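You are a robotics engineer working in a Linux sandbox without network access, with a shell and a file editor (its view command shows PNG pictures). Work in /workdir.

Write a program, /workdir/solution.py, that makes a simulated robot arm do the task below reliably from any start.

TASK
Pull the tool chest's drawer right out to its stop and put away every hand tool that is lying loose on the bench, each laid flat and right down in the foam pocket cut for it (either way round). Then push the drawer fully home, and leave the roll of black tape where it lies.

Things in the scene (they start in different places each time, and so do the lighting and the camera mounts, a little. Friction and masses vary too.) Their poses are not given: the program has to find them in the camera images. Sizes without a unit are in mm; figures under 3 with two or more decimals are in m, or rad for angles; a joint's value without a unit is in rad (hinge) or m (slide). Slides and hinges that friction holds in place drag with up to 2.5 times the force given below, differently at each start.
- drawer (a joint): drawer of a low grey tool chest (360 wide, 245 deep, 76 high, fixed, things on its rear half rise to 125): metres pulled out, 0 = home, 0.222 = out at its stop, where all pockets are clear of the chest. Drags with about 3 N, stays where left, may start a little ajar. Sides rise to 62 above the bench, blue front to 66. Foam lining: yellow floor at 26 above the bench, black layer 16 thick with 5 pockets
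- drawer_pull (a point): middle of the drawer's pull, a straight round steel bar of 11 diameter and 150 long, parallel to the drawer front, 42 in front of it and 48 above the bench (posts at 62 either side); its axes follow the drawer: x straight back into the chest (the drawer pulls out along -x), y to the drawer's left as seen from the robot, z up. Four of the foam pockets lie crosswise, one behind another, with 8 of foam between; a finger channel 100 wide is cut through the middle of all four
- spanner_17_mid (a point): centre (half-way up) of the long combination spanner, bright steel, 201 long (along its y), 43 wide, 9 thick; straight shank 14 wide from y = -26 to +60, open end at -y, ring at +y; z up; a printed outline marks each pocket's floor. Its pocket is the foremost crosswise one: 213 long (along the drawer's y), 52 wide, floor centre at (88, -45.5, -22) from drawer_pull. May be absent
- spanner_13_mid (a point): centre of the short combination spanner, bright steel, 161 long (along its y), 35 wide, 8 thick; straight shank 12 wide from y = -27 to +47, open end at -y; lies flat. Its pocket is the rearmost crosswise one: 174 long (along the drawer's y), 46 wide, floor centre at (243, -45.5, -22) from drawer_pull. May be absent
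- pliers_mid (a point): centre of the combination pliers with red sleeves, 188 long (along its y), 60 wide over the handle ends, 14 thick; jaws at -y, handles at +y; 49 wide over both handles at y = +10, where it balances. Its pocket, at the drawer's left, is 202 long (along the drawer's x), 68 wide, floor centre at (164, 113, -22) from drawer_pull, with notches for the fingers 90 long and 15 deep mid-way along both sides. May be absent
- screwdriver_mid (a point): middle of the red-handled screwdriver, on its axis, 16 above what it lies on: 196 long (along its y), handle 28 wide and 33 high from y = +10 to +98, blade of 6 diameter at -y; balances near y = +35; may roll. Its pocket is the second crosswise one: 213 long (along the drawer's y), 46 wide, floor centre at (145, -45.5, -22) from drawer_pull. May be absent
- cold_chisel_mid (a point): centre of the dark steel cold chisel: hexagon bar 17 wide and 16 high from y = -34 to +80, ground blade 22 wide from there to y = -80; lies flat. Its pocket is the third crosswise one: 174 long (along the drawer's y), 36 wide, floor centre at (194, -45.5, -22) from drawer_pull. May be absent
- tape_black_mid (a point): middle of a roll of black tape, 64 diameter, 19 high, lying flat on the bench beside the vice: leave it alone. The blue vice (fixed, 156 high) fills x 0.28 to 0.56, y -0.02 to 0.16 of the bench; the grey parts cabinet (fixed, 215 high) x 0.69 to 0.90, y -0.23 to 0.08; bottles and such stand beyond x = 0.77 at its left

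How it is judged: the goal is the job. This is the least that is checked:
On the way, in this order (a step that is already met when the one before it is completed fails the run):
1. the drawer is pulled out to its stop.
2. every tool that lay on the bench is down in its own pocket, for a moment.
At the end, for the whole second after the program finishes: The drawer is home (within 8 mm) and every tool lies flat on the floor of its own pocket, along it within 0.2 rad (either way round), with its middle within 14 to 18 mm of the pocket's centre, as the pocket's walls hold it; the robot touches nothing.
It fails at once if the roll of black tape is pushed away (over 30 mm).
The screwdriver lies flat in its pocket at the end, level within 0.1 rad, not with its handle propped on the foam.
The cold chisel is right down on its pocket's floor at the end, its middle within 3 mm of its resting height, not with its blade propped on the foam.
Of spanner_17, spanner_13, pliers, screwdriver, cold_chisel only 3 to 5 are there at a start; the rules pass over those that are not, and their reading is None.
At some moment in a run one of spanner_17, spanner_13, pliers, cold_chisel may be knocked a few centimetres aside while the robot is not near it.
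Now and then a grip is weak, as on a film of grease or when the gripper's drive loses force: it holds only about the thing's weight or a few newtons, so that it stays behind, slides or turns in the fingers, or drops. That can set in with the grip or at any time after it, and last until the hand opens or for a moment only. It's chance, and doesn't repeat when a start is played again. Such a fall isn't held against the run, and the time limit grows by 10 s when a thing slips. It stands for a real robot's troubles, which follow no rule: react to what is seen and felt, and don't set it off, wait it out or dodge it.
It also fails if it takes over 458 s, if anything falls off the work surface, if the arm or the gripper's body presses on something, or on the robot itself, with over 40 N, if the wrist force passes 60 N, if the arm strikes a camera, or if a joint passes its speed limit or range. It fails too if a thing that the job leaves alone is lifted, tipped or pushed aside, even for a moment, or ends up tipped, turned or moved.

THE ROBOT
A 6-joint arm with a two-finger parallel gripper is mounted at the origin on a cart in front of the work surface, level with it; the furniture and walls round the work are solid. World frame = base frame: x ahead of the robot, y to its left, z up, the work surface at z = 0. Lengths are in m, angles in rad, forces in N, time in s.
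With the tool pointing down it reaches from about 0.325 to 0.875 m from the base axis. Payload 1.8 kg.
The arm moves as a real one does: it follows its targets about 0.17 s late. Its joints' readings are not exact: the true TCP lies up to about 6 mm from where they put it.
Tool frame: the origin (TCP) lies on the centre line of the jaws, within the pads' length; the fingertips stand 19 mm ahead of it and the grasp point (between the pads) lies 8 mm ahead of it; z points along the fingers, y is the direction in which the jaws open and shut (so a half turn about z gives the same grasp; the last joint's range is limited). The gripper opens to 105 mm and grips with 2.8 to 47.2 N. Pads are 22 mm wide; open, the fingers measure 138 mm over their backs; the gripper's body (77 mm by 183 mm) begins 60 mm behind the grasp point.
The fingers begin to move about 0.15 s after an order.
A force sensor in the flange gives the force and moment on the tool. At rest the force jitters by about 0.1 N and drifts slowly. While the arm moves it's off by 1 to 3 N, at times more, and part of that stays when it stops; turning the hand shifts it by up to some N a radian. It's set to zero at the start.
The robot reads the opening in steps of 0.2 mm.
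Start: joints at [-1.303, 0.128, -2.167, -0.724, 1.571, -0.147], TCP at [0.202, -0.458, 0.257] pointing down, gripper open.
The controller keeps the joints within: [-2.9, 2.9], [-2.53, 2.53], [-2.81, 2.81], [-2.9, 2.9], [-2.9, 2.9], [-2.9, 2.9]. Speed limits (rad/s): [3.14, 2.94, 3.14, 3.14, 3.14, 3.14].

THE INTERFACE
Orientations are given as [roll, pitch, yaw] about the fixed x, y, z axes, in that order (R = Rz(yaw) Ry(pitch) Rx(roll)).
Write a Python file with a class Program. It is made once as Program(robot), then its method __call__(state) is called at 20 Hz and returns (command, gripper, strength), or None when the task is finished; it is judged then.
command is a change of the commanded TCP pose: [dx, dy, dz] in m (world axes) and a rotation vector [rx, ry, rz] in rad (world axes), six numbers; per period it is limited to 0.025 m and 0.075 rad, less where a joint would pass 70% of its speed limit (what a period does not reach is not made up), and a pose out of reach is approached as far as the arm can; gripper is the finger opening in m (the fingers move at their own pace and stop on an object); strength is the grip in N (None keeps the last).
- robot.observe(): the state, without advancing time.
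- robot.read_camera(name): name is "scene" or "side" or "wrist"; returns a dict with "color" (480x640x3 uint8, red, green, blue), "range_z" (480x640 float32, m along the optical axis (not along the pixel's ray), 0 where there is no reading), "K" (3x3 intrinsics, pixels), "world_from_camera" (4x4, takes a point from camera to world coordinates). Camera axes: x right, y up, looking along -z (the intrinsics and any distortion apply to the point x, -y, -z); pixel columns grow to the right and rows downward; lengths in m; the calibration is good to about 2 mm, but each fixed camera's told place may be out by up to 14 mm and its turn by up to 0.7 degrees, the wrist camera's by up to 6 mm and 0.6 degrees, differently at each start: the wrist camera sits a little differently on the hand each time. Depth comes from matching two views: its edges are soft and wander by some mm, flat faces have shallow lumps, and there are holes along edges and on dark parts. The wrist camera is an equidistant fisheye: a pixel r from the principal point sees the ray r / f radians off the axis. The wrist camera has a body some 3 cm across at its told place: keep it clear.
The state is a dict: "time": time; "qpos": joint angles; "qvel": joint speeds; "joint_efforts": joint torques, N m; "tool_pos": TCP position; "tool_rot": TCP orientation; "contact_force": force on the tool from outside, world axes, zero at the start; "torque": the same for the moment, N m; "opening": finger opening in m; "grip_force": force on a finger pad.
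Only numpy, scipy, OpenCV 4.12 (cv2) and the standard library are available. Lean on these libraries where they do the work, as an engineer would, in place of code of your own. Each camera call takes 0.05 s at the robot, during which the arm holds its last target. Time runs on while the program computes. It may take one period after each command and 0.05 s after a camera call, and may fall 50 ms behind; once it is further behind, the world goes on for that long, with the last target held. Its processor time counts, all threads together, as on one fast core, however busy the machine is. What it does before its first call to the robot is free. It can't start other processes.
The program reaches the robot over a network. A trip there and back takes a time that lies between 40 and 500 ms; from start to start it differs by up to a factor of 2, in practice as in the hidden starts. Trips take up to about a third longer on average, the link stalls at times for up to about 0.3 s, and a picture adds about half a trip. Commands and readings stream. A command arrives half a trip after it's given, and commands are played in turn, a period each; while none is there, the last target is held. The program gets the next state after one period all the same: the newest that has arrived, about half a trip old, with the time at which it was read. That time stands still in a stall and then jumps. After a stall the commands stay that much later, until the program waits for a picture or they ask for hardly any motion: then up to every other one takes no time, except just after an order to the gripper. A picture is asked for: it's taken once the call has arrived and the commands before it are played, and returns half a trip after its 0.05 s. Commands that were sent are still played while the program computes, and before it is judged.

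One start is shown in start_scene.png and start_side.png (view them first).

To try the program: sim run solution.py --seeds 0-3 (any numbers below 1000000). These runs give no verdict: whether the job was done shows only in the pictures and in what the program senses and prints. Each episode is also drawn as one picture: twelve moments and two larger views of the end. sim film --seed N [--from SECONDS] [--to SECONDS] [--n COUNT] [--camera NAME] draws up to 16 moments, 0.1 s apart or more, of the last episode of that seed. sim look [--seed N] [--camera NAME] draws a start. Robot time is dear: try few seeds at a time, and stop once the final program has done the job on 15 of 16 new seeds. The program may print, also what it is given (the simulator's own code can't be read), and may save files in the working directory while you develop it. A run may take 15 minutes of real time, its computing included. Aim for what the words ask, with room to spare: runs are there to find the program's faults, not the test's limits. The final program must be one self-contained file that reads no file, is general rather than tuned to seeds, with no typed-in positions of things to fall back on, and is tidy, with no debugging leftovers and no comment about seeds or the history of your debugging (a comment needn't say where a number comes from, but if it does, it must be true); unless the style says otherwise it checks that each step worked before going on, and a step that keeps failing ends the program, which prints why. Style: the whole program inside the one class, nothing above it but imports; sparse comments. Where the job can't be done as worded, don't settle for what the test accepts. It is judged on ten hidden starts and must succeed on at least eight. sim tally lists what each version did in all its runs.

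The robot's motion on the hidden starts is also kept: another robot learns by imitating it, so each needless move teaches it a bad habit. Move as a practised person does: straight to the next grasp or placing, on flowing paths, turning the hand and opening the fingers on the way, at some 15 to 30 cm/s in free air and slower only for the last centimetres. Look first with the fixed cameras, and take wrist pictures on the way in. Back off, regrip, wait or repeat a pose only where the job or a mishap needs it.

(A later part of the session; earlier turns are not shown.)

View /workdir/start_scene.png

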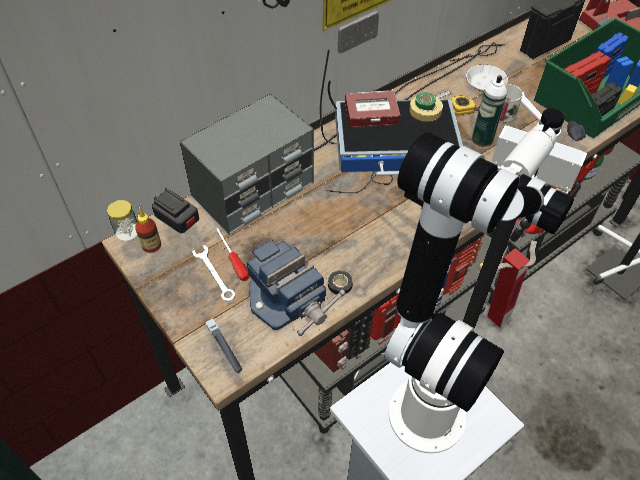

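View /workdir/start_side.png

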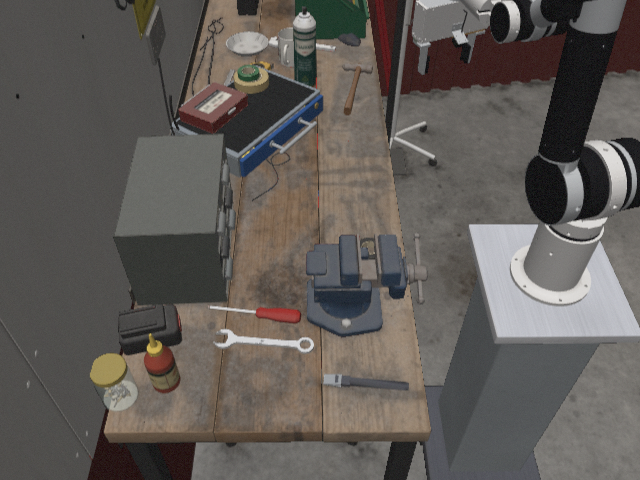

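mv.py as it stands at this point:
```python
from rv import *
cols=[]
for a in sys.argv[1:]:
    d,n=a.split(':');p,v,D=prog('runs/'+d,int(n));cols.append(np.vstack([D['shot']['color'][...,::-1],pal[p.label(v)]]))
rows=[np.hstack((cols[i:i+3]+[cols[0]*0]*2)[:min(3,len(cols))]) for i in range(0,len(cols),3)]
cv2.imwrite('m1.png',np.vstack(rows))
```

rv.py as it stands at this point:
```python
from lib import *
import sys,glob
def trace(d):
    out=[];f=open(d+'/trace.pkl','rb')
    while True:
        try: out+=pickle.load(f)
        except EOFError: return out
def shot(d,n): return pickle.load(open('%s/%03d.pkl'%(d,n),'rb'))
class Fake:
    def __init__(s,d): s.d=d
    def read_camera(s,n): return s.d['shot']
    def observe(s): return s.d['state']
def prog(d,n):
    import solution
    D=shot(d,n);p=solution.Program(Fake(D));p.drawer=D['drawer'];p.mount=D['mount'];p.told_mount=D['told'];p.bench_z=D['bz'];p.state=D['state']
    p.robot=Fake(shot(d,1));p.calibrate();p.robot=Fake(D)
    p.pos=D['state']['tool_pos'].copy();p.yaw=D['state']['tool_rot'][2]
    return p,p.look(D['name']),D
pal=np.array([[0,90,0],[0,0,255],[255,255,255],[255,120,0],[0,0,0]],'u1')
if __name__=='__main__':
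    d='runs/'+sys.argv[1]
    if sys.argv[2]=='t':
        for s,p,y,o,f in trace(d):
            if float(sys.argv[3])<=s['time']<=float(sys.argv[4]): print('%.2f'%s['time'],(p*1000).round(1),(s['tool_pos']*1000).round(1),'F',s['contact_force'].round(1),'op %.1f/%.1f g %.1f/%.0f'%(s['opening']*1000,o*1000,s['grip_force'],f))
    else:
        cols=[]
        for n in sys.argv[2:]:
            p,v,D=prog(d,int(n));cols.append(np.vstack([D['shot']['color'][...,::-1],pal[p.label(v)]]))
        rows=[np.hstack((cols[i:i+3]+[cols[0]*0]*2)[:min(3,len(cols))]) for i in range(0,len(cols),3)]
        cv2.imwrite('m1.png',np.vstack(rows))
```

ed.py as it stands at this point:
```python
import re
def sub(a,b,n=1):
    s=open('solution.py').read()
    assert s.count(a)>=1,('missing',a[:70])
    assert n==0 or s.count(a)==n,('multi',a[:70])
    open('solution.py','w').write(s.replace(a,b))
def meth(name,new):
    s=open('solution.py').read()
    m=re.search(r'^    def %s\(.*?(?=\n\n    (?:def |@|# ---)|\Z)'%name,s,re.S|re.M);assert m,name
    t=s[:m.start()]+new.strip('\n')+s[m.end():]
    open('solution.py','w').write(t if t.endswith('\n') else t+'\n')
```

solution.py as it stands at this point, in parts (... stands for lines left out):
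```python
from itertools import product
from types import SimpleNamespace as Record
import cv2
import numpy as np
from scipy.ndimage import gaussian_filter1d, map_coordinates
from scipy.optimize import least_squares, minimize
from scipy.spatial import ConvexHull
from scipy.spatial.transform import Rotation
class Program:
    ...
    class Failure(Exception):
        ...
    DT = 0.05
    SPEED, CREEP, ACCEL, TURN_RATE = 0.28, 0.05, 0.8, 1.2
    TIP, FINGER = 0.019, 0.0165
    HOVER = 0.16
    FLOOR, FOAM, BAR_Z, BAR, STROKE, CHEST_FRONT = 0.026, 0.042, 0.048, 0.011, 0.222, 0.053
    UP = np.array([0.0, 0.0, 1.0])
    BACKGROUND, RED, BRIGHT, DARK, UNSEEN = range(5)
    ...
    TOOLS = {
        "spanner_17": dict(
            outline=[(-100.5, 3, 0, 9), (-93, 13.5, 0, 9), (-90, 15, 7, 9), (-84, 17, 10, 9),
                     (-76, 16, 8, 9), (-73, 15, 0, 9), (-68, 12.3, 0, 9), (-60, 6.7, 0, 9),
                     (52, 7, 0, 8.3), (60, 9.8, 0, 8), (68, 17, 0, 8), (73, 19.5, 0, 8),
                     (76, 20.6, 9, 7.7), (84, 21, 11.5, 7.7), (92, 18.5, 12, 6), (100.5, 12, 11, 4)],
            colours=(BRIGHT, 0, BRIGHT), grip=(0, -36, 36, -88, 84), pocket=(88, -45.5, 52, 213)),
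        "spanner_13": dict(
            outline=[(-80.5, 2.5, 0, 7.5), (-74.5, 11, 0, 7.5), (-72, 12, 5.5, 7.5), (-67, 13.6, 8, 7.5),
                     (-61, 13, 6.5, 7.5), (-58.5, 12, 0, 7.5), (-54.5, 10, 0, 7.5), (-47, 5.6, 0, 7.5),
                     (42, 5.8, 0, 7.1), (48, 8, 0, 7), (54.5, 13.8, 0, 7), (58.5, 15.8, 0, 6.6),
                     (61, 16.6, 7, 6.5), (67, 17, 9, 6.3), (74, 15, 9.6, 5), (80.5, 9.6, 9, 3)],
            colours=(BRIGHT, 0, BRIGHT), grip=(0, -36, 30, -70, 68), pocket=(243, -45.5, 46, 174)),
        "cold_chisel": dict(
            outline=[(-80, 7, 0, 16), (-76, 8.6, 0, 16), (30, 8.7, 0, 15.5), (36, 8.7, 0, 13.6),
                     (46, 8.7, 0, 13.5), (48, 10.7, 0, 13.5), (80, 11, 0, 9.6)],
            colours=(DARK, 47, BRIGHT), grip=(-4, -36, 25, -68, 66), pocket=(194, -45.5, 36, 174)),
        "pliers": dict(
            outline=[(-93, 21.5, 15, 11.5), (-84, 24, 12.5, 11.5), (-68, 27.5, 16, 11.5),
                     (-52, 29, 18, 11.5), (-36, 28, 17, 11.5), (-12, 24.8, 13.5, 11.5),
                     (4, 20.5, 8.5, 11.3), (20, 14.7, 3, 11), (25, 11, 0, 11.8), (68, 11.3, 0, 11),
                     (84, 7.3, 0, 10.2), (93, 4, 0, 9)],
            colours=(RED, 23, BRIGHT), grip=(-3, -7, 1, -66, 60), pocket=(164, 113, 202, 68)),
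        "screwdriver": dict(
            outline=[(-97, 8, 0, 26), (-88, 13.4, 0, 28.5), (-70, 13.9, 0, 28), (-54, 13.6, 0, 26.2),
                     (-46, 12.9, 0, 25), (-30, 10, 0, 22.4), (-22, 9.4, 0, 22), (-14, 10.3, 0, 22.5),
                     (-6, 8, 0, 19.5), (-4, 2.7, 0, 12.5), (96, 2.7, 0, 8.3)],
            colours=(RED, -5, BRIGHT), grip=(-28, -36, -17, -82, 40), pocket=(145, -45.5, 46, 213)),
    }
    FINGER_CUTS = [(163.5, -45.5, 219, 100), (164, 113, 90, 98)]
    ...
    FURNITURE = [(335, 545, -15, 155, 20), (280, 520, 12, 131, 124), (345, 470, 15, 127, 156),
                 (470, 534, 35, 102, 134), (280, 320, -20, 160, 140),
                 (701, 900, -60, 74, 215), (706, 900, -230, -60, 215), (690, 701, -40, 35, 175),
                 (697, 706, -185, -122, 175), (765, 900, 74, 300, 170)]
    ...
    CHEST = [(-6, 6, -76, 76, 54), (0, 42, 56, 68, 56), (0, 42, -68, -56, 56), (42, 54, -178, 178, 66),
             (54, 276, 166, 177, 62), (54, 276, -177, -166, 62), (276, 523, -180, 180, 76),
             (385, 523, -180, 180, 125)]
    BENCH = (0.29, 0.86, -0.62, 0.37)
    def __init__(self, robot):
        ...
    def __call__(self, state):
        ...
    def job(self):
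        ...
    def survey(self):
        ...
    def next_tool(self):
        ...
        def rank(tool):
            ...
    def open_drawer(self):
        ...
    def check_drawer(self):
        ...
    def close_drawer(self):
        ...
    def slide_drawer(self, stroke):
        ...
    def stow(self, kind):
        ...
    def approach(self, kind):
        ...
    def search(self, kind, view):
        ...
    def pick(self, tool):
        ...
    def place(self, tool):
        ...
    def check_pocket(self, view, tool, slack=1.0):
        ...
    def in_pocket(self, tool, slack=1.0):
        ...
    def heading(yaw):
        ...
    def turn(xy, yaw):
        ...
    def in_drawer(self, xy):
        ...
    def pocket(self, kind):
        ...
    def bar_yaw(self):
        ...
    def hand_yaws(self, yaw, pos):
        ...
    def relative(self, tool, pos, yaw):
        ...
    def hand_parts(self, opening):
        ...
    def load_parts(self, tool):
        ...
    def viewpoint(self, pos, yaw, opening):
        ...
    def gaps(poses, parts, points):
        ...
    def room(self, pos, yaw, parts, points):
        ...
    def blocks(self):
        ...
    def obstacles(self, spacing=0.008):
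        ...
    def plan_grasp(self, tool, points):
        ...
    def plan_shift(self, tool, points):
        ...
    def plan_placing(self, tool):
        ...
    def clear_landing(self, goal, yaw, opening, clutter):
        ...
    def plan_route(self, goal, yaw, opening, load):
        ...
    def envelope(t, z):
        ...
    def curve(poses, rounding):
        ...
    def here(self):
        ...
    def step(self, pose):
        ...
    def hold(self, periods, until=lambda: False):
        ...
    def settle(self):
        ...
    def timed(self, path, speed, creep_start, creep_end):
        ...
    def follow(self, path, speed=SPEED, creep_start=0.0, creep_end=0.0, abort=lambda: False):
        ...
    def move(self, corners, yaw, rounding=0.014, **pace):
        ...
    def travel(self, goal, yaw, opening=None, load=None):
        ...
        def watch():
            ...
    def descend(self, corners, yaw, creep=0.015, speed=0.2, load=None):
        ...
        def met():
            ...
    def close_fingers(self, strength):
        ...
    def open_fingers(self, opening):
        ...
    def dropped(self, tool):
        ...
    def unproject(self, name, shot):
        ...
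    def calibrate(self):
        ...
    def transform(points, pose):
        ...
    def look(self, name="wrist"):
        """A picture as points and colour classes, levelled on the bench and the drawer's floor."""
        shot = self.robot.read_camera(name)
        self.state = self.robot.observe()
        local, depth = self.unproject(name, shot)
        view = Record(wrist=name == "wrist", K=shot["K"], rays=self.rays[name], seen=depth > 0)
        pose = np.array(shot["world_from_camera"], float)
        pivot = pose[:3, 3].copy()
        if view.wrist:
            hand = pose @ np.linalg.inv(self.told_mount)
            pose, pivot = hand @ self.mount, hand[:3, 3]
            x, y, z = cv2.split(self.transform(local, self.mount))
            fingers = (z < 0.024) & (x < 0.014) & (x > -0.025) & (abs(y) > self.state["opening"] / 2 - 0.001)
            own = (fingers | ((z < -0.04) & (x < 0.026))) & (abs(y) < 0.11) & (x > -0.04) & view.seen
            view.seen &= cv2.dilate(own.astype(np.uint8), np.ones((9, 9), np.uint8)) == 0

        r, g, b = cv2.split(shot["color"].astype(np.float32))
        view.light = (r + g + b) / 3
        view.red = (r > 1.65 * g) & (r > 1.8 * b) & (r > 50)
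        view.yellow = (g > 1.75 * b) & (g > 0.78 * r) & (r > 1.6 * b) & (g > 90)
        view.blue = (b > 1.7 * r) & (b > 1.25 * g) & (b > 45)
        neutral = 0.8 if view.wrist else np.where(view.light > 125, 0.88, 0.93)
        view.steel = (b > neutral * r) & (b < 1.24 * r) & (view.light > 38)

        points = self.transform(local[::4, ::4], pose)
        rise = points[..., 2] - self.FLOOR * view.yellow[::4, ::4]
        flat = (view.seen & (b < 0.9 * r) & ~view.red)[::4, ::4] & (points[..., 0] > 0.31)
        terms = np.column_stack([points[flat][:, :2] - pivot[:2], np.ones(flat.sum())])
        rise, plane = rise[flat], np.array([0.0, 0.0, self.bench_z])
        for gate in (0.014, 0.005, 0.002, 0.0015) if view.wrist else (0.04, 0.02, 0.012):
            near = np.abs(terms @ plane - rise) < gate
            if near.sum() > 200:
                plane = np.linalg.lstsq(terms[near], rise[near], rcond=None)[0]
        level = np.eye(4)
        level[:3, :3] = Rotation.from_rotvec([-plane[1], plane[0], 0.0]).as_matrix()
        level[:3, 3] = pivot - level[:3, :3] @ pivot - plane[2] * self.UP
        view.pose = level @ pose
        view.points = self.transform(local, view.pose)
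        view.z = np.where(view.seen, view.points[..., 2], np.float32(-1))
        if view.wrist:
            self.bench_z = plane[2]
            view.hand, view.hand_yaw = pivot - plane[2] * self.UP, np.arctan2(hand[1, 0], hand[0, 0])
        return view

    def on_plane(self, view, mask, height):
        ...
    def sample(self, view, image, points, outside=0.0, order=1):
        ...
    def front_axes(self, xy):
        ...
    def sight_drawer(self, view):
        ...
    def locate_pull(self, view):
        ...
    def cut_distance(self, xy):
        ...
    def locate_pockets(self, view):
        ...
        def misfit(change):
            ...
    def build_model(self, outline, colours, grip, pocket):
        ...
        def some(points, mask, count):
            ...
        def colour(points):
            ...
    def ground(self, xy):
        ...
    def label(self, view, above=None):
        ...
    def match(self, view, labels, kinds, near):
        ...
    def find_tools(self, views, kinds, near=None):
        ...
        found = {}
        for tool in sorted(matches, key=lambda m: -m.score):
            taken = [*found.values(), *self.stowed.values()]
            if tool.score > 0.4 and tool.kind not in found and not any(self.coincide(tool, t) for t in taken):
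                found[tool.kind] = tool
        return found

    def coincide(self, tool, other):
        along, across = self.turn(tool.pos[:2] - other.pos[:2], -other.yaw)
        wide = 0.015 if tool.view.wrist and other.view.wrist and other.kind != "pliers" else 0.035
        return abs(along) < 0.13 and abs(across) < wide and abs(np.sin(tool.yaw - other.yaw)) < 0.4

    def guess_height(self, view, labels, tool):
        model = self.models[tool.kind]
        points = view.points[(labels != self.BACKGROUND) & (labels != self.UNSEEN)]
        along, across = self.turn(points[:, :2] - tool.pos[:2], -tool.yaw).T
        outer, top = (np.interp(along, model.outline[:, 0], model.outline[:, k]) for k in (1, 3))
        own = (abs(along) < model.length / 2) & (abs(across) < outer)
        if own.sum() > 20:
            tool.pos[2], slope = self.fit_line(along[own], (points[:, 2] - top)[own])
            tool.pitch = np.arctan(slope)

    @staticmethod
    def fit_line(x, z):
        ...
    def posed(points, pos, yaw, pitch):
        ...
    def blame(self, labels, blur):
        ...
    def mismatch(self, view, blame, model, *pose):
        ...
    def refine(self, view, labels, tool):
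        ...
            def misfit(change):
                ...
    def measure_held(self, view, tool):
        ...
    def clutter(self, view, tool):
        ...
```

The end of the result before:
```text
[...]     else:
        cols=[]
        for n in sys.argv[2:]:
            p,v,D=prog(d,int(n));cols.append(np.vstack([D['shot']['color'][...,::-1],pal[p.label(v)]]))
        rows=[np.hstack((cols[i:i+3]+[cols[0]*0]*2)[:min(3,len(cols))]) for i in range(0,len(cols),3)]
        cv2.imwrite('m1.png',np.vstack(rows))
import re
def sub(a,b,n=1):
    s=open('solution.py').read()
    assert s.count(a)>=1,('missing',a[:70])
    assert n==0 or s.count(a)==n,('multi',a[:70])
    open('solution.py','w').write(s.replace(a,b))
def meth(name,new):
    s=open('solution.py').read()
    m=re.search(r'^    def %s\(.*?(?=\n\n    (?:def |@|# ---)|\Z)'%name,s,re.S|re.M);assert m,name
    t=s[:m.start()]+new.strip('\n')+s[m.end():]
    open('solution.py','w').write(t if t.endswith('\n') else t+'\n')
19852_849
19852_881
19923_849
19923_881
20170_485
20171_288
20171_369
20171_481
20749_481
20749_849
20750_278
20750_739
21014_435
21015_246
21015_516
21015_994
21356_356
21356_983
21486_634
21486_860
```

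```bash
cd /workdir && cat -n solution.py | sed -n '918,$p'; python3 mv.py 21486_634:7 21486_634:8 21486_634:11 21356_356:15 21356_356:16 21356_356:17
```

View /workdir/m1.png

```text
   918	    def guess_height(self, view, labels, tool):
   919	        model = self.models[tool.kind]
   920	        points = view.points[(labels != self.BACKGROUND) & (labels != self.UNSEEN)]
   921	        along, across = self.turn(points[:, :2] - tool.pos[:2], -tool.yaw).T
   922	        outer, top = (np.interp(along, model.outline[:, 0], model.outline[:, k]) for k in (1, 3))
   923	        own = (abs(along) < model.length / 2) & (abs(across) < outer)
   924	        if own.sum() > 20:
   925	            tool.pos[2], slope = self.fit_line(along[own], (points[:, 2] - top)[own])
   926	            tool.pitch = np.arctan(slope)
   927	
   928	    @staticmethod
   929	    def fit_line(x, z):
   930	        """Robust height at x = 0 and slope."""
   931	        dx, dz, x0, z0 = cv2.fitLine(np.column_stack([x, z]).astype(np.float32) * 1000, cv2.DIST_L1, 0, 0.01, 1e-3)[:, 0]
   932	        return (z0 - x0 * dz / dx) / 1000, dz / dx
   933	
   934	    @staticmethod
   935	    def posed(points, pos, yaw, pitch):
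   936	        cy, sy, cp, sp = np.cos(yaw), np.sin(yaw), np.cos(pitch), np.sin(pitch)
   937	        return points @ np.array([[cy * cp, sy * cp, sp], [-sy, cy, 0], [-cy * sp, -sy * sp, cp]]) + pos
   938	
   939	    def blame(self, labels, blur):
   940	        """What a pixel costs if it lies inside, or just outside, a tool's outline."""
   941	        costs = np.array([[1, 0, 0, 0, 0.12], [0, 1, 1, 1, 0.12]], np.float32)
   942	        return [cv2.GaussianBlur(cost[labels], (0, 0), blur) for cost in costs]
   943	
   944	    def mismatch(self, view, blame, model, *pose):
   945	        return sum(self.sample(view, cost, self.posed(points, *pose), 0.12).mean()
   946	                   for cost, points in zip(blame, (model.rim, model.halo)))
   947	
   948	    def refine(self, view, labels, tool):
   949	        """Fits the outline to the picture's colour edges and the height and tilt to its depth."""
   950	        model = self.models[tool.kind]
   951	        pos, yaw, pitch = tool.pos.copy(), tool.yaw, tool.pitch
   952	        for blur, reach in ((3.0, 4.0), (1.2, 1.5)) if view.wrist else ((0.8, 3.0),):
   953	            blame = self.blame(labels, blur)
   954	
   955	            def misfit(change):
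   956	                return self.mismatch(view, blame, model, pos + [*change[:2] / 1000, 0], yaw + change[2] / 80, pitch)
   957	
   958	            simplex = np.vstack([np.zeros(3), reach * np.eye(3)])
   959	            fit = minimize(misfit, np.zeros(3), method="Nelder-Mead",
   960	                           options=dict(initial_simplex=simplex, xatol=reach / 8, fatol=1.0, maxfev=70))
   961	            pos, yaw = pos + [*fit.x[:2] / 1000, 0], yaw + fit.x[2] / 80
   962	            ridge = self.posed(model.ridge, pos, yaw, pitch)
   963	            own = self.sample(view, blame[1], ridge) > 0.9
   964	            if view.wrist and own.sum() > 60:
   965	                x, y, z = (self.sample(view, view.points[..., k], ridge[own], order=0) for k in range(3))
   966	                normal = self.posed(self.UP, 0.0, yaw, pitch)
   967	                lift, slope = self.fit_line(model.ridge[own, 0], (np.column_stack([x, y, z]) - ridge[own]) @ normal)
   968	                pos, pitch = pos + lift * normal, pitch + np.arctan(slope)
   969	        rim, moat = (self.sample(view, labels, self.posed(points, pos, yaw, pitch), self.UNSEEN, order=0)
   970	                     for points in (model.rim, model.moat))
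   971	        steel = np.isin(rim, (self.BRIGHT, self.DARK)) & (model.rim_colours != self.RED)
   972	        credit = np.select([rim == model.rim_colours, steel, rim == self.UNSEEN], [1, 0.6, 0.3])
   973	        score = credit.mean() - np.isin(moat, (self.RED, self.BRIGHT, self.DARK)).mean()
   974	        return Record(kind=tool.kind, view=view, pos=pos, yaw=yaw, pitch=pitch, score=score)
   975	
   976	    def measure_held(self, view, tool):
   977	        """Updates how the tool sits in the fingers."""
   978	        held, model = tool.held, self.models[tool.kind]
   979	        labels = self.label(view, above=view.hand[2] - 0.085)
   980	        points = view.points[(labels != self.BACKGROUND) & (labels != self.UNSEEN)] - view.hand
   981	        along, across = self.turn(points[:, :2], -view.hand_yaw).T
   982	        own = (abs(across) < model.width / 2) & (along > 0.014) & (np.linalg.norm(points, axis=1) < 0.17)
   983	        if own.sum() < 200:
   984	            return
   985	        facing = np.sign(np.cos(held.yaw))
   986	        slope = facing * self.fit_line(along[own], points[own, 2])[1]
   987	        pitch = np.arctan(slope) if abs(np.arctan(slope) - held.pitch) > 0.2 else held.pitch
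   988	        yaw = view.hand_yaw + held.yaw
   989	        axis = self.posed(np.array([facing, 0.0, 0.0]), 0.0, yaw, pitch)
   990	        pads = view.hand + [*self.turn([0.0, held.across], view.hand_yaw), held.rise - held.along * facing * np.tan(held.pitch)]
   991	        blame = self.blame(labels, 2.0)
   992	        least = np.percentile((points[own] + view.hand - pads) @ axis, 98) - model.length / 2 - 0.005
   993	        pos = min((pads + shift * axis for shift in least + np.arange(0, 0.05, 0.003)),
   994	                  key=lambda pos: self.mismatch(view, blame, model, pos, yaw, pitch))
   995	        seen = self.refine(view, labels, Record(kind=tool.kind, pos=pos, yaw=yaw, pitch=pitch))
   996	        if seen.score > 0.25:
   997	            # The pads centre the tool, so only its free end tells how it is turned.
   998	            end = self.turn((seen.pos + 0.07 * facing * self.heading(seen.yaw) - view.hand)[:2], -view.hand_yaw)
   999	            held = tool.held = self.relative(seen, view.hand, view.hand_yaw)
  1000	            if end[0] > 0.03:
  1001	                held.across = held.along * end[1] / end[0]
  1002	                held.yaw = np.arctan(end[1] / end[0]) + (np.pi if facing < 0 else 0.0)
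  1003	            tool.pos, tool.yaw, tool.pitch = seen.pos, seen.yaw, seen.pitch
  1004	
  1005	    def clutter(self, view, tool):
  1006	        """Points on whatever stands about, the tool itself and the blur along edges left out."""
  1007	        kernel = np.ones((3, 3), np.uint8)
  1008	        firm = cv2.morphologyEx(view.z, cv2.MORPH_GRADIENT, kernel) < 0.005
  1009	        points = view.points[::2, ::2][(firm & (view.z > 0.005))[::2, ::2]]
  1010	        model = self.models[tool.kind]
  1011	        along, across, height = ((points - tool.pos) @ self.posed(np.eye(3), 0.0, tool.yaw, tool.pitch).T).T
  1012	        outer = np.interp(along, model.outline[:, 0], cv2.dilate(model.outline[:, 1], np.ones((25, 1)))[:, 0])
  1013	        own = (abs(along) < model.length / 2 + 0.008) & (abs(across) < outer + 0.005) & (height > -0.002) & (height < 0.04)
  1014	        points = points[~own & (np.abs(points[:, :2] - view.hand[:2]) < 0.2).all(1)]
  1015	        cells, first, count = np.unique(np.round(points / 0.003).astype(int) @ [1 << 20, 1 << 10, 1],
  1016	                                        return_index=True, return_counts=True)
  1017	        return points[first].astype(float)
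```

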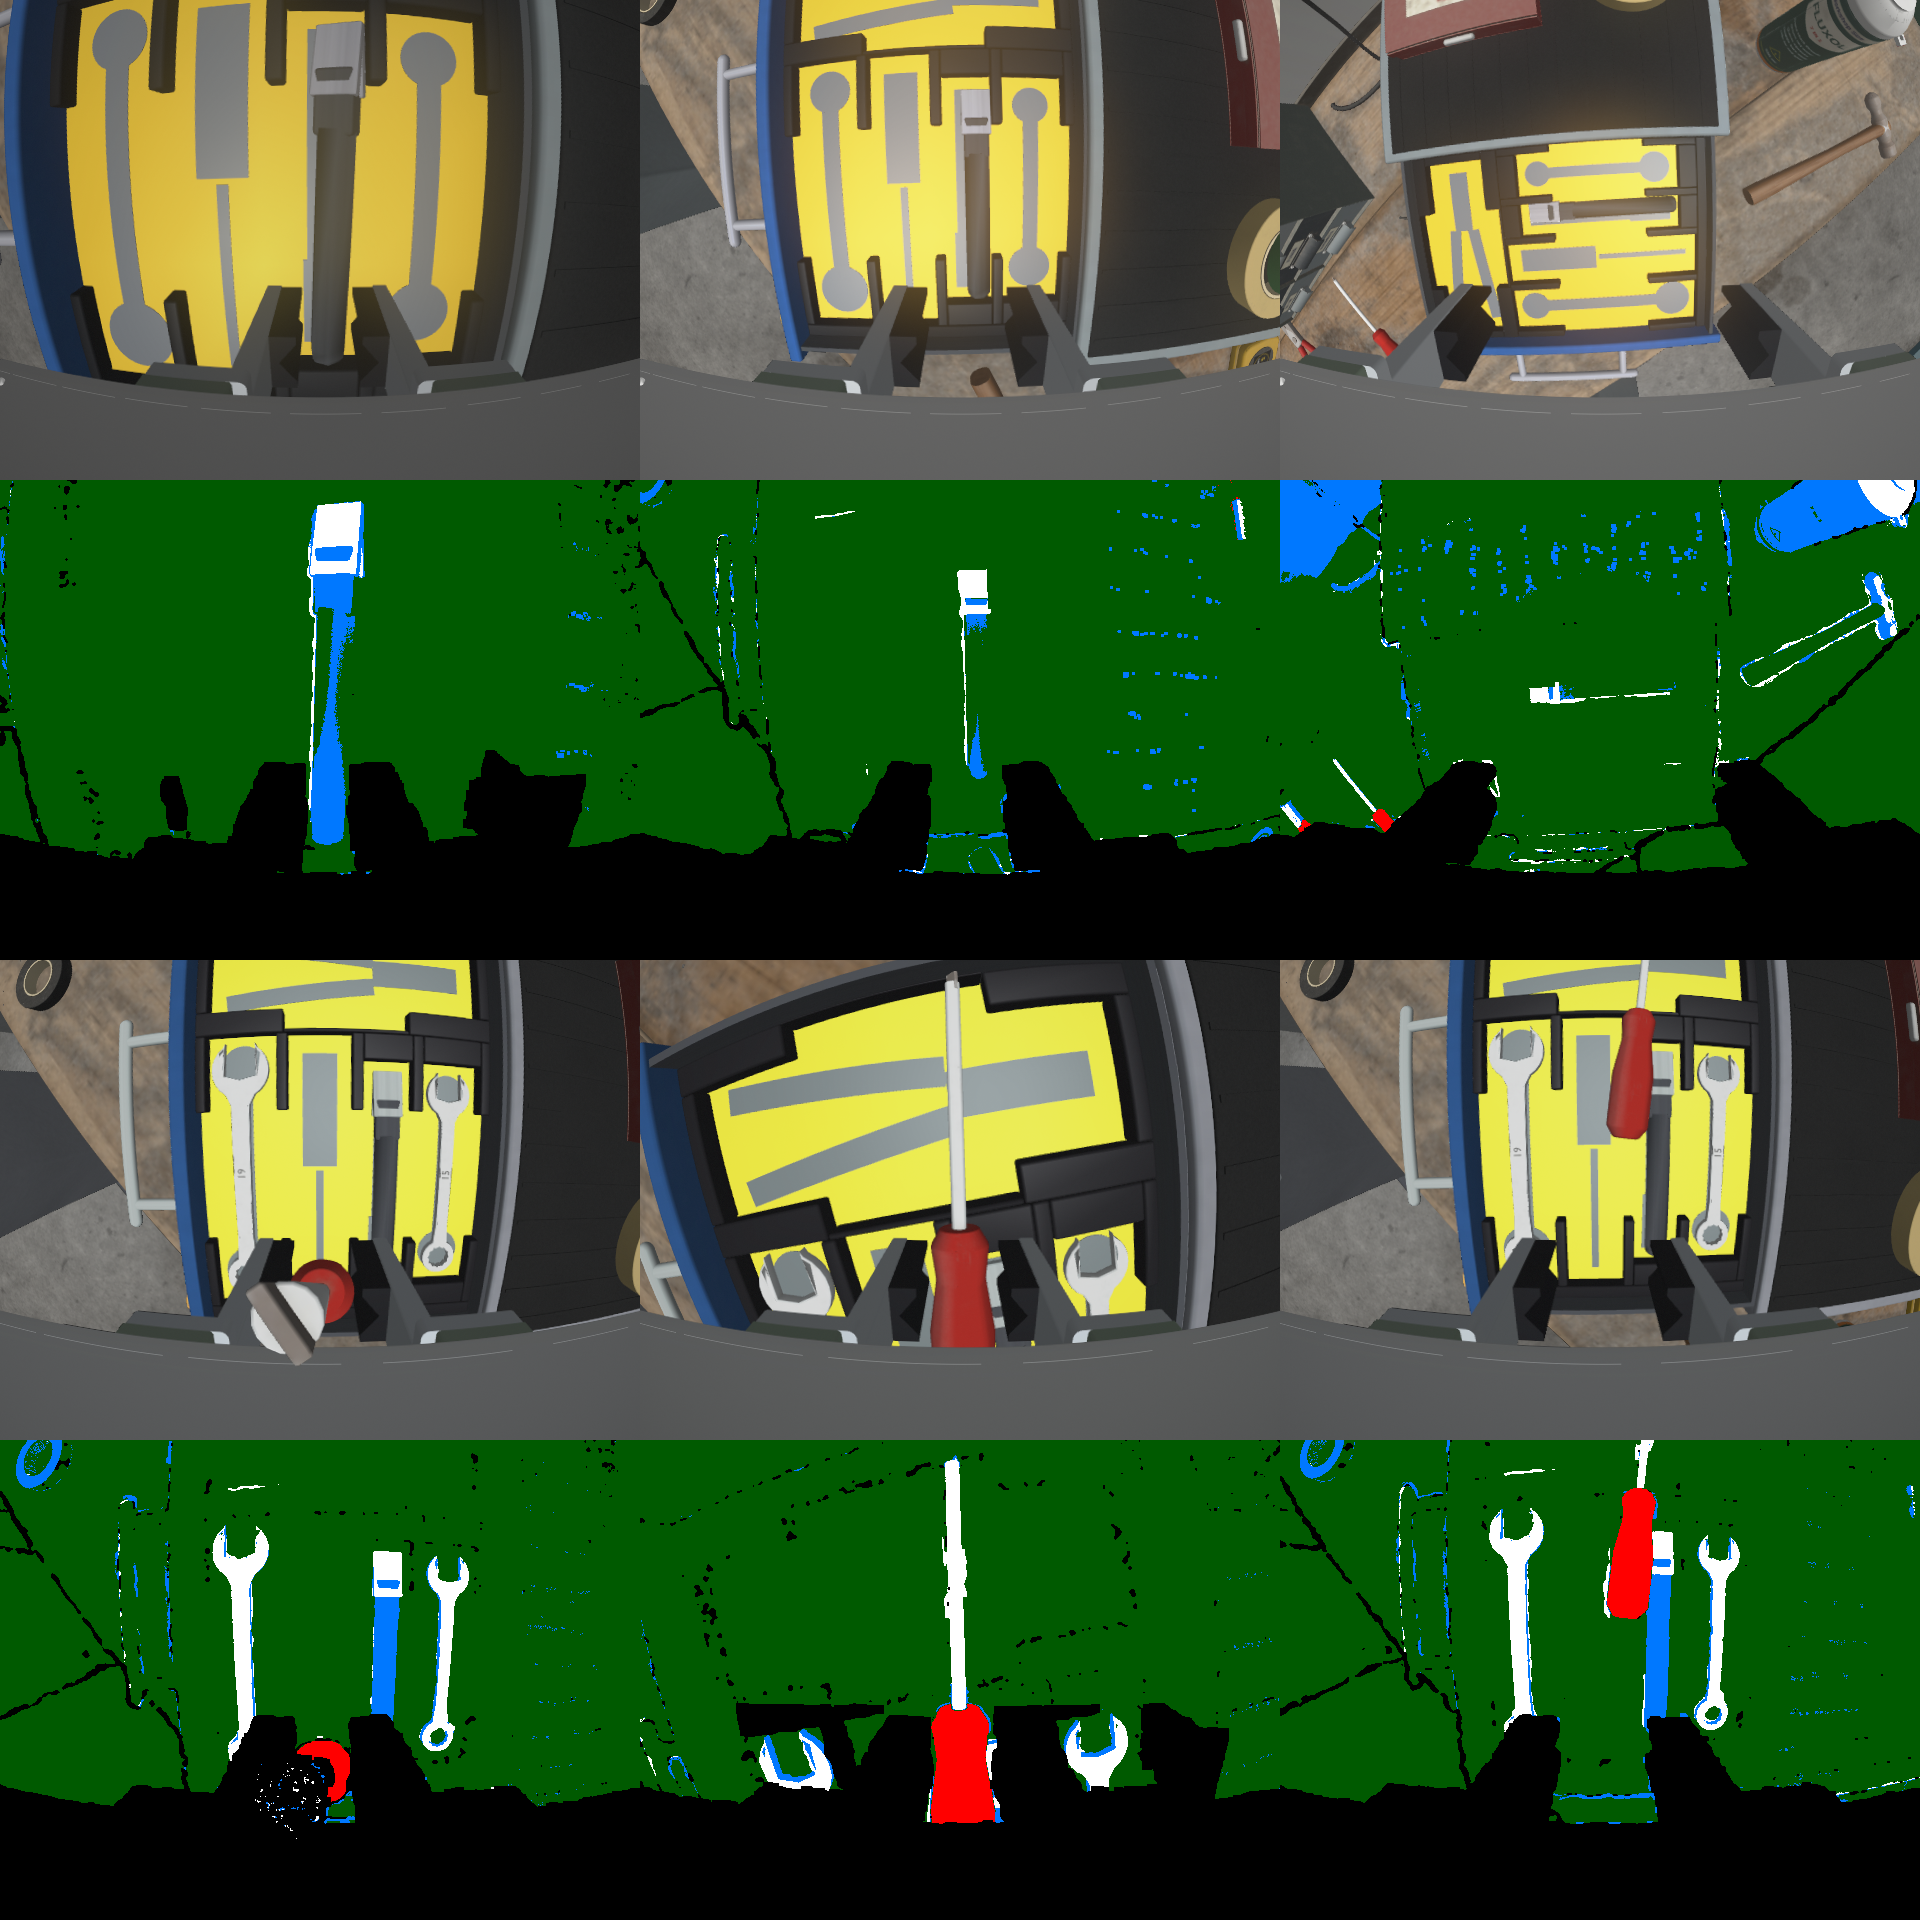

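```bash
cd /workdir && cat > q.py <<'E'
from rv import *
for d,n,pts in [('21486_634',8,[(335,180),(337,220),(330,250)]),('21486_634',11,[(330,208),(360,205)]),('21486_634',7,[(325,170),(322,200)])]:
    c=shot('runs/'+d,n)['shot']['color']
    print([c[y,x].tolist() for x,y in pts], c[240,300] )
tr=trace('runs/21356_983')
F=np.array([np.linalg.norm(s['contact_force']) for s,*_ in tr]);i=F.argmax()
for s,p,y,o,f in tr[i-25:i+8]: print('%.2f'%s['time'],(p*1000).round(1),(s['tool_pos']*1000).round(1),'F',s['contact_force'].round(1),'op %.1f/%.1f g %.1f/%.0f'%(s['opening']*1000,o*1000,s['grip_force'],f))
E
python3 q.py; cat t4.py
```

```text
[[121, 105, 87], [125, 112, 97], [113, 100, 83]] [245 236 105]
[[137, 121, 104], [128, 113, 94]] [245 232  89]
[[83, 78, 62], [85, 79, 62]] [224 204  80]
61.77 [ 426.7 -453.6   96.3] [ 421.4 -463.4  117.3] F [ 4.  -3.3  9. ] op 25.1/0.0 g 39.6/40
61.82 [ 427.6 -452.6   94.2] [ 421.6 -463.7  116. ] F [ 4.4 -3.3  9.4] op 25.1/0.0 g 39.7/40
61.87 [ 428.5 -451.5   92.2] [ 421.3 -463.5  113.5] F [ 3.3 -5.6  2.7] op 24.9/0.0 g 39.6/40
61.92 [ 429.3 -450.4   90.1] [ 420.9 -462.9  110.6] F [ 2.1 -5.8  3.5] op 24.9/0.0 g 39.6/40
61.97 [ 430.2 -449.4   88. ] [ 420.5 -462.4  107.7] F [ 2.3 -6.3  4.4] op 24.9/0.0 g 39.6/40
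62.01 [ 430.9 -448.4   85.8] [ 420.3 -462.   105.4] F [ 1.2 -6.7  4.4] op 24.9/0.0 g 39.7/40
62.07 [ 431.7 -447.5   83.6] [ 421.  -460.7  102.5] F [ 2.1 -5.8  4.5] op 24.9/0.0 g 39.7/40
62.12 [ 432.4 -446.6   81.4] [ 422.4 -458.9   99.8] F [ 3.6 -5.6  3.9] op 24.7/0.0 g 39.7/40
62.17 [ 433.  -445.8   79.1] [ 423.6 -457.5   97.9] F [ 3.  -6.1  3.9] op 24.7/0.0 g 39.7/40
62.23 [ 433.6 -445.    76.8] [ 425.3 -455.4   95.3] F [ 2.1 -6.2  3.9] op 24.7/0.0 g 39.8/40
62.27 [ 434.2 -444.3   74.5] [ 426.6 -453.7   93.1] F [ 2.4 -5.6  3.7] op 24.7/0.0 g 39.8/40
62.32 [ 434.7 -443.7   72.2] [ 427.6 -452.3   91.2] F [ 2.5 -5.5  3.8] op 24.7/0.0 g 39.8/40
62.36 [ 435.2 -443.1   69.8] [ 428.6 -451.1   89.4] F [ 3.3 -5.   3.7] op 24.7/0.0 g 39.8/40
62.42 [ 435.6 -442.5   67.4] [ 429.8 -449.6   86.9] F [ 2.6 -4.9  4. ] op 24.7/0.0 g 39.8/40
62.48 [ 436.1 -442.    65. ] [ 430.9 -448.3   84.3] F [ 2.6 -4.6  3.6] op 24.5/0.0 g 39.8/40
62.52 [ 436.5 -441.4   62.6] [ 431.8 -447.2   82.1] F [ 3.1 -4.4  4.1] op 24.5/0.0 g 39.8/40
62.56 [ 436.9 -440.9   60.2] [ 432.3 -446.6   80.6] F [ 3.2 -4.3  4. ] op 24.5/0.0 g 39.8/40
62.62 [ 437.3 -440.4   57.8] [ 433.2 -445.5   77.6] F [ 3.4 -5.   4.5] op 24.5/0.0 g 39.9/40
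62.67 [ 437.7 -440.    55.9] [ 433.8 -444.7   75.2] F [ 3.9 -3.9  4.7] op 24.5/0.0 g 39.9/40
62.73 [ 437.9 -439.7   54.7] [ 434.4 -444.    72.9] F [ 3.6 -4.2  4.6] op 24.5/0.0 g 39.9/40
62.77 [ 437.9 -439.7   54.7] [ 434.8 -443.4   70.5] F [ 3.4 -3.3  4.3] op 24.5/32.1 g 39.9/40
62.83 [ 437.9 -439.7   54.7] [ 435.3 -442.7   68.1] F [ 4.2 -3.4  4. ] op 24.5/32.1 g 39.9/40
62.87 [ 437.9 -439.7   54.7] [ 435.7 -442.2   66.1] F [ 4.1 -3.   4.1] op 24.5/32.1 g 39.9/40
62.92 [ 437.9 -439.7   54.7] [ 436.4 -441.9   64.2] F [ 2.2  0.3 16.5] op 24.5/32.1 g 39.9/40
62.98 [ 437.9 -439.7   54.7] [ 438.  -442.7   63.8] F [ 1.4  1.  30.2] op 24.5/32.1 g 39.9/40
63.02 [ 437.9 -439.7   55.9] [ 439.1 -443.1   63.5] F [ 0.5  1.5 39.4] op 24.5/32.1 g 39.9/40
63.55 [ 437.9 -439.7   57.7] [ 439.4 -441.4   57.6] F [ 11.9 -11.3  21.7] op 32.0/32.1 g 10.9/40
63.59 [ 437.9 -439.7   60.1] [ 439.4 -441.4   57.6] F [ 12.2 -11.2  21.7] op 32.0/32.1 g 10.9/40
63.64 [ 437.9 -439.7   63.5] [ 439.4 -441.4   57.6] F [ 12.1 -11.3  21.3] op 32.0/32.1 g 10.9/40
63.69 [ 437.9 -439.7   68.8] [ 439.4 -441.4   57.6] F [ 11.7 -11.3  21.6] op 32.0/32.1 g 10.9/40
63.73 [ 437.9 -439.7   75.8] [ 439.4 -441.4   57.6] F [ 12.  -11.2  21.5] op 32.0/32.1 g 10.9/40
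63.80 [ 437.9 -439.7   84.7] [ 439.4 -441.4   57.6] F [ 12.2 -11.3  21.7] op 32.0/32.1 g 10.9/40
63.84 [ 437.9 -439.7   95.3] [ 439.4 -441.4   57.6] F [ 12.  -11.3  21.6] op 32.0/32.1 g 10.9/40
from rv import *
from types import SimpleNamespace as R
import copy
for d,items in (('20750_739',((6,'spanner_13',0),(9,'cold_chisel',-4),(12,'cold_chisel',-4),(15,'pliers',-3),(18,'screwdriver',-28))),('20749_481',((6,'pliers',-3),(9,'spanner_13',0),(12,'cold_chisel',-4),(15,'screwdriver',-28))),('20749_849',((6,'pliers',-3),(9,'spanner_17',0),(12,'spanner_13',0),(15,'cold_chisel',-4))),('20750_278',((6,'pliers',-3),(9,'spanner_13',-16),(12,'screwdriver',-28))),('20171_369',((6,'spanner_13',-28),(9,'spanner_17',0),(12,'pliers',-4))),('20171_481',((9,'pliers',10),(16,'cold_chisel',-4)))):
  for n,k,st in items:
    p,v,D=prog('runs/'+d,n);out=[]
    for e in (0,.02,-.025):
        t=R(kind=k,held=R(along=-st/1000+e,across=0,rise=-.0205,yaw=0,pitch=0));p.measure_held(v,t);h=t.held
        out.append('%.1f %.3f %.3f'%(h.along*1000+st,h.yaw,h.pitch))
    p2,v2,_=prog('runs/'+d,n+1)
    T=trace('runs/'+d);t0=shot('runs/'+d,n-1)['state']['time'];t1=D['state']['time'];t2=_['state']['time']
    f=lambda a,b:max(s['contact_force'][2] for s,*_ in T if a<s['time']<b)
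    print(d,k,out,'sc %.4f'%p.depth_scale,'rise %.1f'%(h.rise*1000+20.5),'low-high %.1f'%((p2.bench_z-p.bench_z)*1000),'Fz pick %.1f place %.1f'%(f(t0,t1),f(t1,t2)))
```

```bash
cd /workdir && cp solution.py v_prev.py && cat > e.py <<'E'
from ed import *
sub('''        neutral = 0.8 if view.wrist else np.where(view.light > 125, 0.88, 0.93)
        view.steel = (b > neutral * r) & (b < 1.24 * r) & (view.light > 38)
''','')
sub('''        if view.wrist:
            self.bench_z = plane[2]
''','''        # Glare off the drawer's yellow floor tints dark steel.
        neutral = (np.where((view.z > 0.03) & (view.light < 150), 0.63, 0.8) if view.wrist
                   else np.where(view.light > 125, 0.88, 0.93))
        view.steel = (b > neutral * r) & (b < 1.24 * r) & (view.light > 38)
        if view.wrist:
            self.bench_z = plane[2]
''')
meth('coincide','''
    def coincide(self, tool, other):
        """Whether two matches are of one and the same thing."""
        close_up = tool.view.wrist and other.view.wrist
        red = [self.TOOLS[t.kind]["colours"][0] == self.RED for t in (tool, other)]
        if close_up and red[0] != red[1] and min(tool.score, other.score) > 0.55:
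            return False
        along, across = self.turn(tool.pos[:2] - other.pos[:2], -other.yaw)
        wide = 0.015 if close_up and other.kind != "pliers" else 0.035
        return abs(along) < 0.13 and abs(across) < wide and abs(np.sin(tool.yaw - other.yaw)) < 0.4
''')
E
python3 e.py; cat > q.py <<'E'
from rv import *
from types import SimpleNamespace as R
for d,n,k in [('21486_634',8,'cold_chisel'),('21486_634',11,'cold_chisel'),('21486_634',13,'cold_chisel'),('21356_356',17,'screwdriver'),('21356_356',22,'screwdriver')]:
    p,v,D=prog('runs/'+d,n);f=p.find_tools([v],list(p.TOOLS))
    print(d,n,[(t.kind,(t.pos*1000).round(),round(t.pitch,2),round(t.score,2)) for t in f.values()])
import solution
r0=solution.Program.refine
def rf(s,*a):
    r=r0(s,*a);print('   score %.2f'%r.score,end=' ');return r
solution.Program.refine=rf
for d in ('21356_356','21356_983','21486_634','21486_860'):
  for f in sorted(glob.glob('runs/%s/0*.pkl'%d)):
    n=int(f[-7:-4]);D=shot('runs/'+d,n)
    if D['state']['grip_force']>20 and D['state']['tool_pos'][2]>.12:
        op=D['state']['opening']*1000
        k,st=('screwdriver',-28) if 19.5<op<30 else ('pliers',-3) if op>30 else ('cold_chisel',-4) if op>15 else ('spanner_17',0) if op>12.8 else ('spanner_13',0)
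        p,v,D=prog('runs/'+d,n)
        for yw in (0,np.pi):
            t=R(kind=k,held=R(along=-st/1000*np.cos(yw),across=0,rise=-.0205,yaw=yw,pitch=0));p.measure_held(v,t);h=t.held
            print(d,n,k,'op %.1f al %.1f rise %.1f yaw %.3f p %.3f'%(op,h.along*1000,h.rise*1000,h.yaw,h.pitch))
E
python3 q.py
```

```text
21486_634 8 [('cold_chisel', array([ 516., -451.,   26.]), np.float32(0.01), np.float64(0.81))]
21486_634 11 [('cold_chisel', array([ 517., -451.,   26.]), np.float32(0.01), np.float64(0.67))]
21486_634 13 [('cold_chisel', array([ 518., -451.,   26.]), np.float32(0.01), np.float64(0.75)), ('pliers', array([643., 102.,  -2.]), np.float32(0.0), np.float64(0.51))]
21356_356 17 [('spanner_13', array([ 537., -455.,   26.]), np.float32(0.01), np.float64(0.9)), ('spanner_17', array([ 417., -354.,   26.]), np.float32(0.01), np.float64(0.76)), ('cold_chisel', array([ 500., -423.,   26.]), np.float32(0.01), np.float64(0.6)), ('screwdriver', array([ 558., -327.,   43.]), np.float32(0.02), np.float64(0.51))]
21356_356 22 [('spanner_17', array([ 418., -356.,   26.]), np.float32(0.01), np.float64(0.89)), ('spanner_13', array([ 538., -456.,   26.]), np.float32(0.01), np.float64(0.88)), ('screwdriver', array([ 560., -328.,   42.]), np.float32(-0.0), np.float64(0.68)), ('cold_chisel', array([ 501., -425.,   26.]), np.float32(0.01), np.float64(0.67))]
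   score 0.61 21356_356 6 cold_chisel op 16.7 al 3.7 rise -20.4 yaw -0.005 p -0.002
   score 0.48 21356_356 6 cold_chisel op 16.7 al 2.9 rise -20.5 yaw 3.178 p 0.058
   score 0.55 21356_356 9 spanner_13 op 10.5 al 0.1 rise -20.6 yaw -0.003 p 0.000
   score 0.38 21356_356 9 spanner_13 op 10.5 al -6.0 rise -20.5 yaw 3.152 p 0.011
   score 0.61 21356_356 12 spanner_17 op 13.7 al 1.2 rise -20.5 yaw -0.002 p -0.001
   score 0.43 21356_356 12 spanner_17 op 13.7 al -4.8 rise -20.5 yaw 3.139 p 0.015
   score 0.30 21356_356 15 screwdriver op 25.1 al -88.5 rise -0.4 yaw 0.192 p -0.239
   score 0.30 21356_356 15 screwdriver op 25.1 al -111.7 rise -0.4 yaw 3.223 p 0.239
   score 0.63 21356_983 6 cold_chisel op 16.7 al 2.5 rise -21.2 yaw -0.008 p -0.002
   score 0.50 21356_983 6 cold_chisel op 16.7 al 1.9 rise -21.4 yaw 3.162 p 0.059
   score 0.55 21356_983 9 spanner_13 op 10.5 al -0.4 rise -20.7 yaw -0.010 p -0.003
   score 0.42 21356_983 9 spanner_13 op 10.5 al -4.3 rise -20.7 yaw 3.139 p 0.012
   score 0.28 21356_983 12 pliers op 44.8 al -18.6 rise -15.3 yaw 0.060 p -1.132
   score 0.30 21356_983 12 pliers op 44.8 al -248.8 rise 3.6 yaw 4.136 p 1.181
   score 0.30 21356_983 15 screwdriver op 24.7 al -93.6 rise -20.5 yaw -0.514 p 0.000
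   score 0.20 21356_983 15 screwdriver op 24.7 al -28.0 rise -20.5 yaw 3.142 p 0.000
   score 0.63 21356_983 18 screwdriver op 25.1 al 33.7 rise 26.7 yaw 0.085 p 0.974
   score 0.10 21356_983 18 screwdriver op 25.1 al -28.0 rise -20.5 yaw 3.142 p 0.000
   score 0.75 21356_983 21 screwdriver op 25.3 al 26.7 rise -28.7 yaw -0.013 p -0.210
   score 0.18 21356_983 21 screwdriver op 25.3 al -28.0 rise -20.5 yaw 3.142 p 0.000
   score 0.75 21486_634 6 cold_chisel op 16.7 al 48.9 rise -21.5 yaw -0.005 p -0.009
   score 0.52 21486_634 6 cold_chisel op 16.7 al 75.4 rise -22.8 yaw 3.122 p 0.093
   score 0.81 21486_860 6 cold_chisel op 16.7 al 47.9 rise -20.8 yaw -0.011 p -0.004
   score 0.60 21486_860 6 cold_chisel op 16.7 al 63.0 rise -21.3 yaw 3.150 p 0.079
   score 0.30 21486_860 10 screwdriver op 28.3 al -92.0 rise -20.5 yaw 0.211 p 0.000
   score 0.20 21486_860 10 screwdriver op 28.3 al -28.0 rise -20.5 yaw 3.142 p 0.000
   score 0.54 21486_860 13 spanner_17 op 13.5 al -24.8 rise -20.6 yaw -0.001 p 0.005
   score 0.37 21486_860 13 spanner_17 op 13.5 al -31.3 rise -20.6 yaw 3.121 p 0.009
   score 0.30 21486_860 16 spanner_13 op 4.8 al -154.0 rise -20.5 yaw -1.107 p 0.000
   score 0.29 21486_860 16 spanner_13 op 4.8 al -62.8 rise -20.5 yaw 3.403 p 0.000
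```

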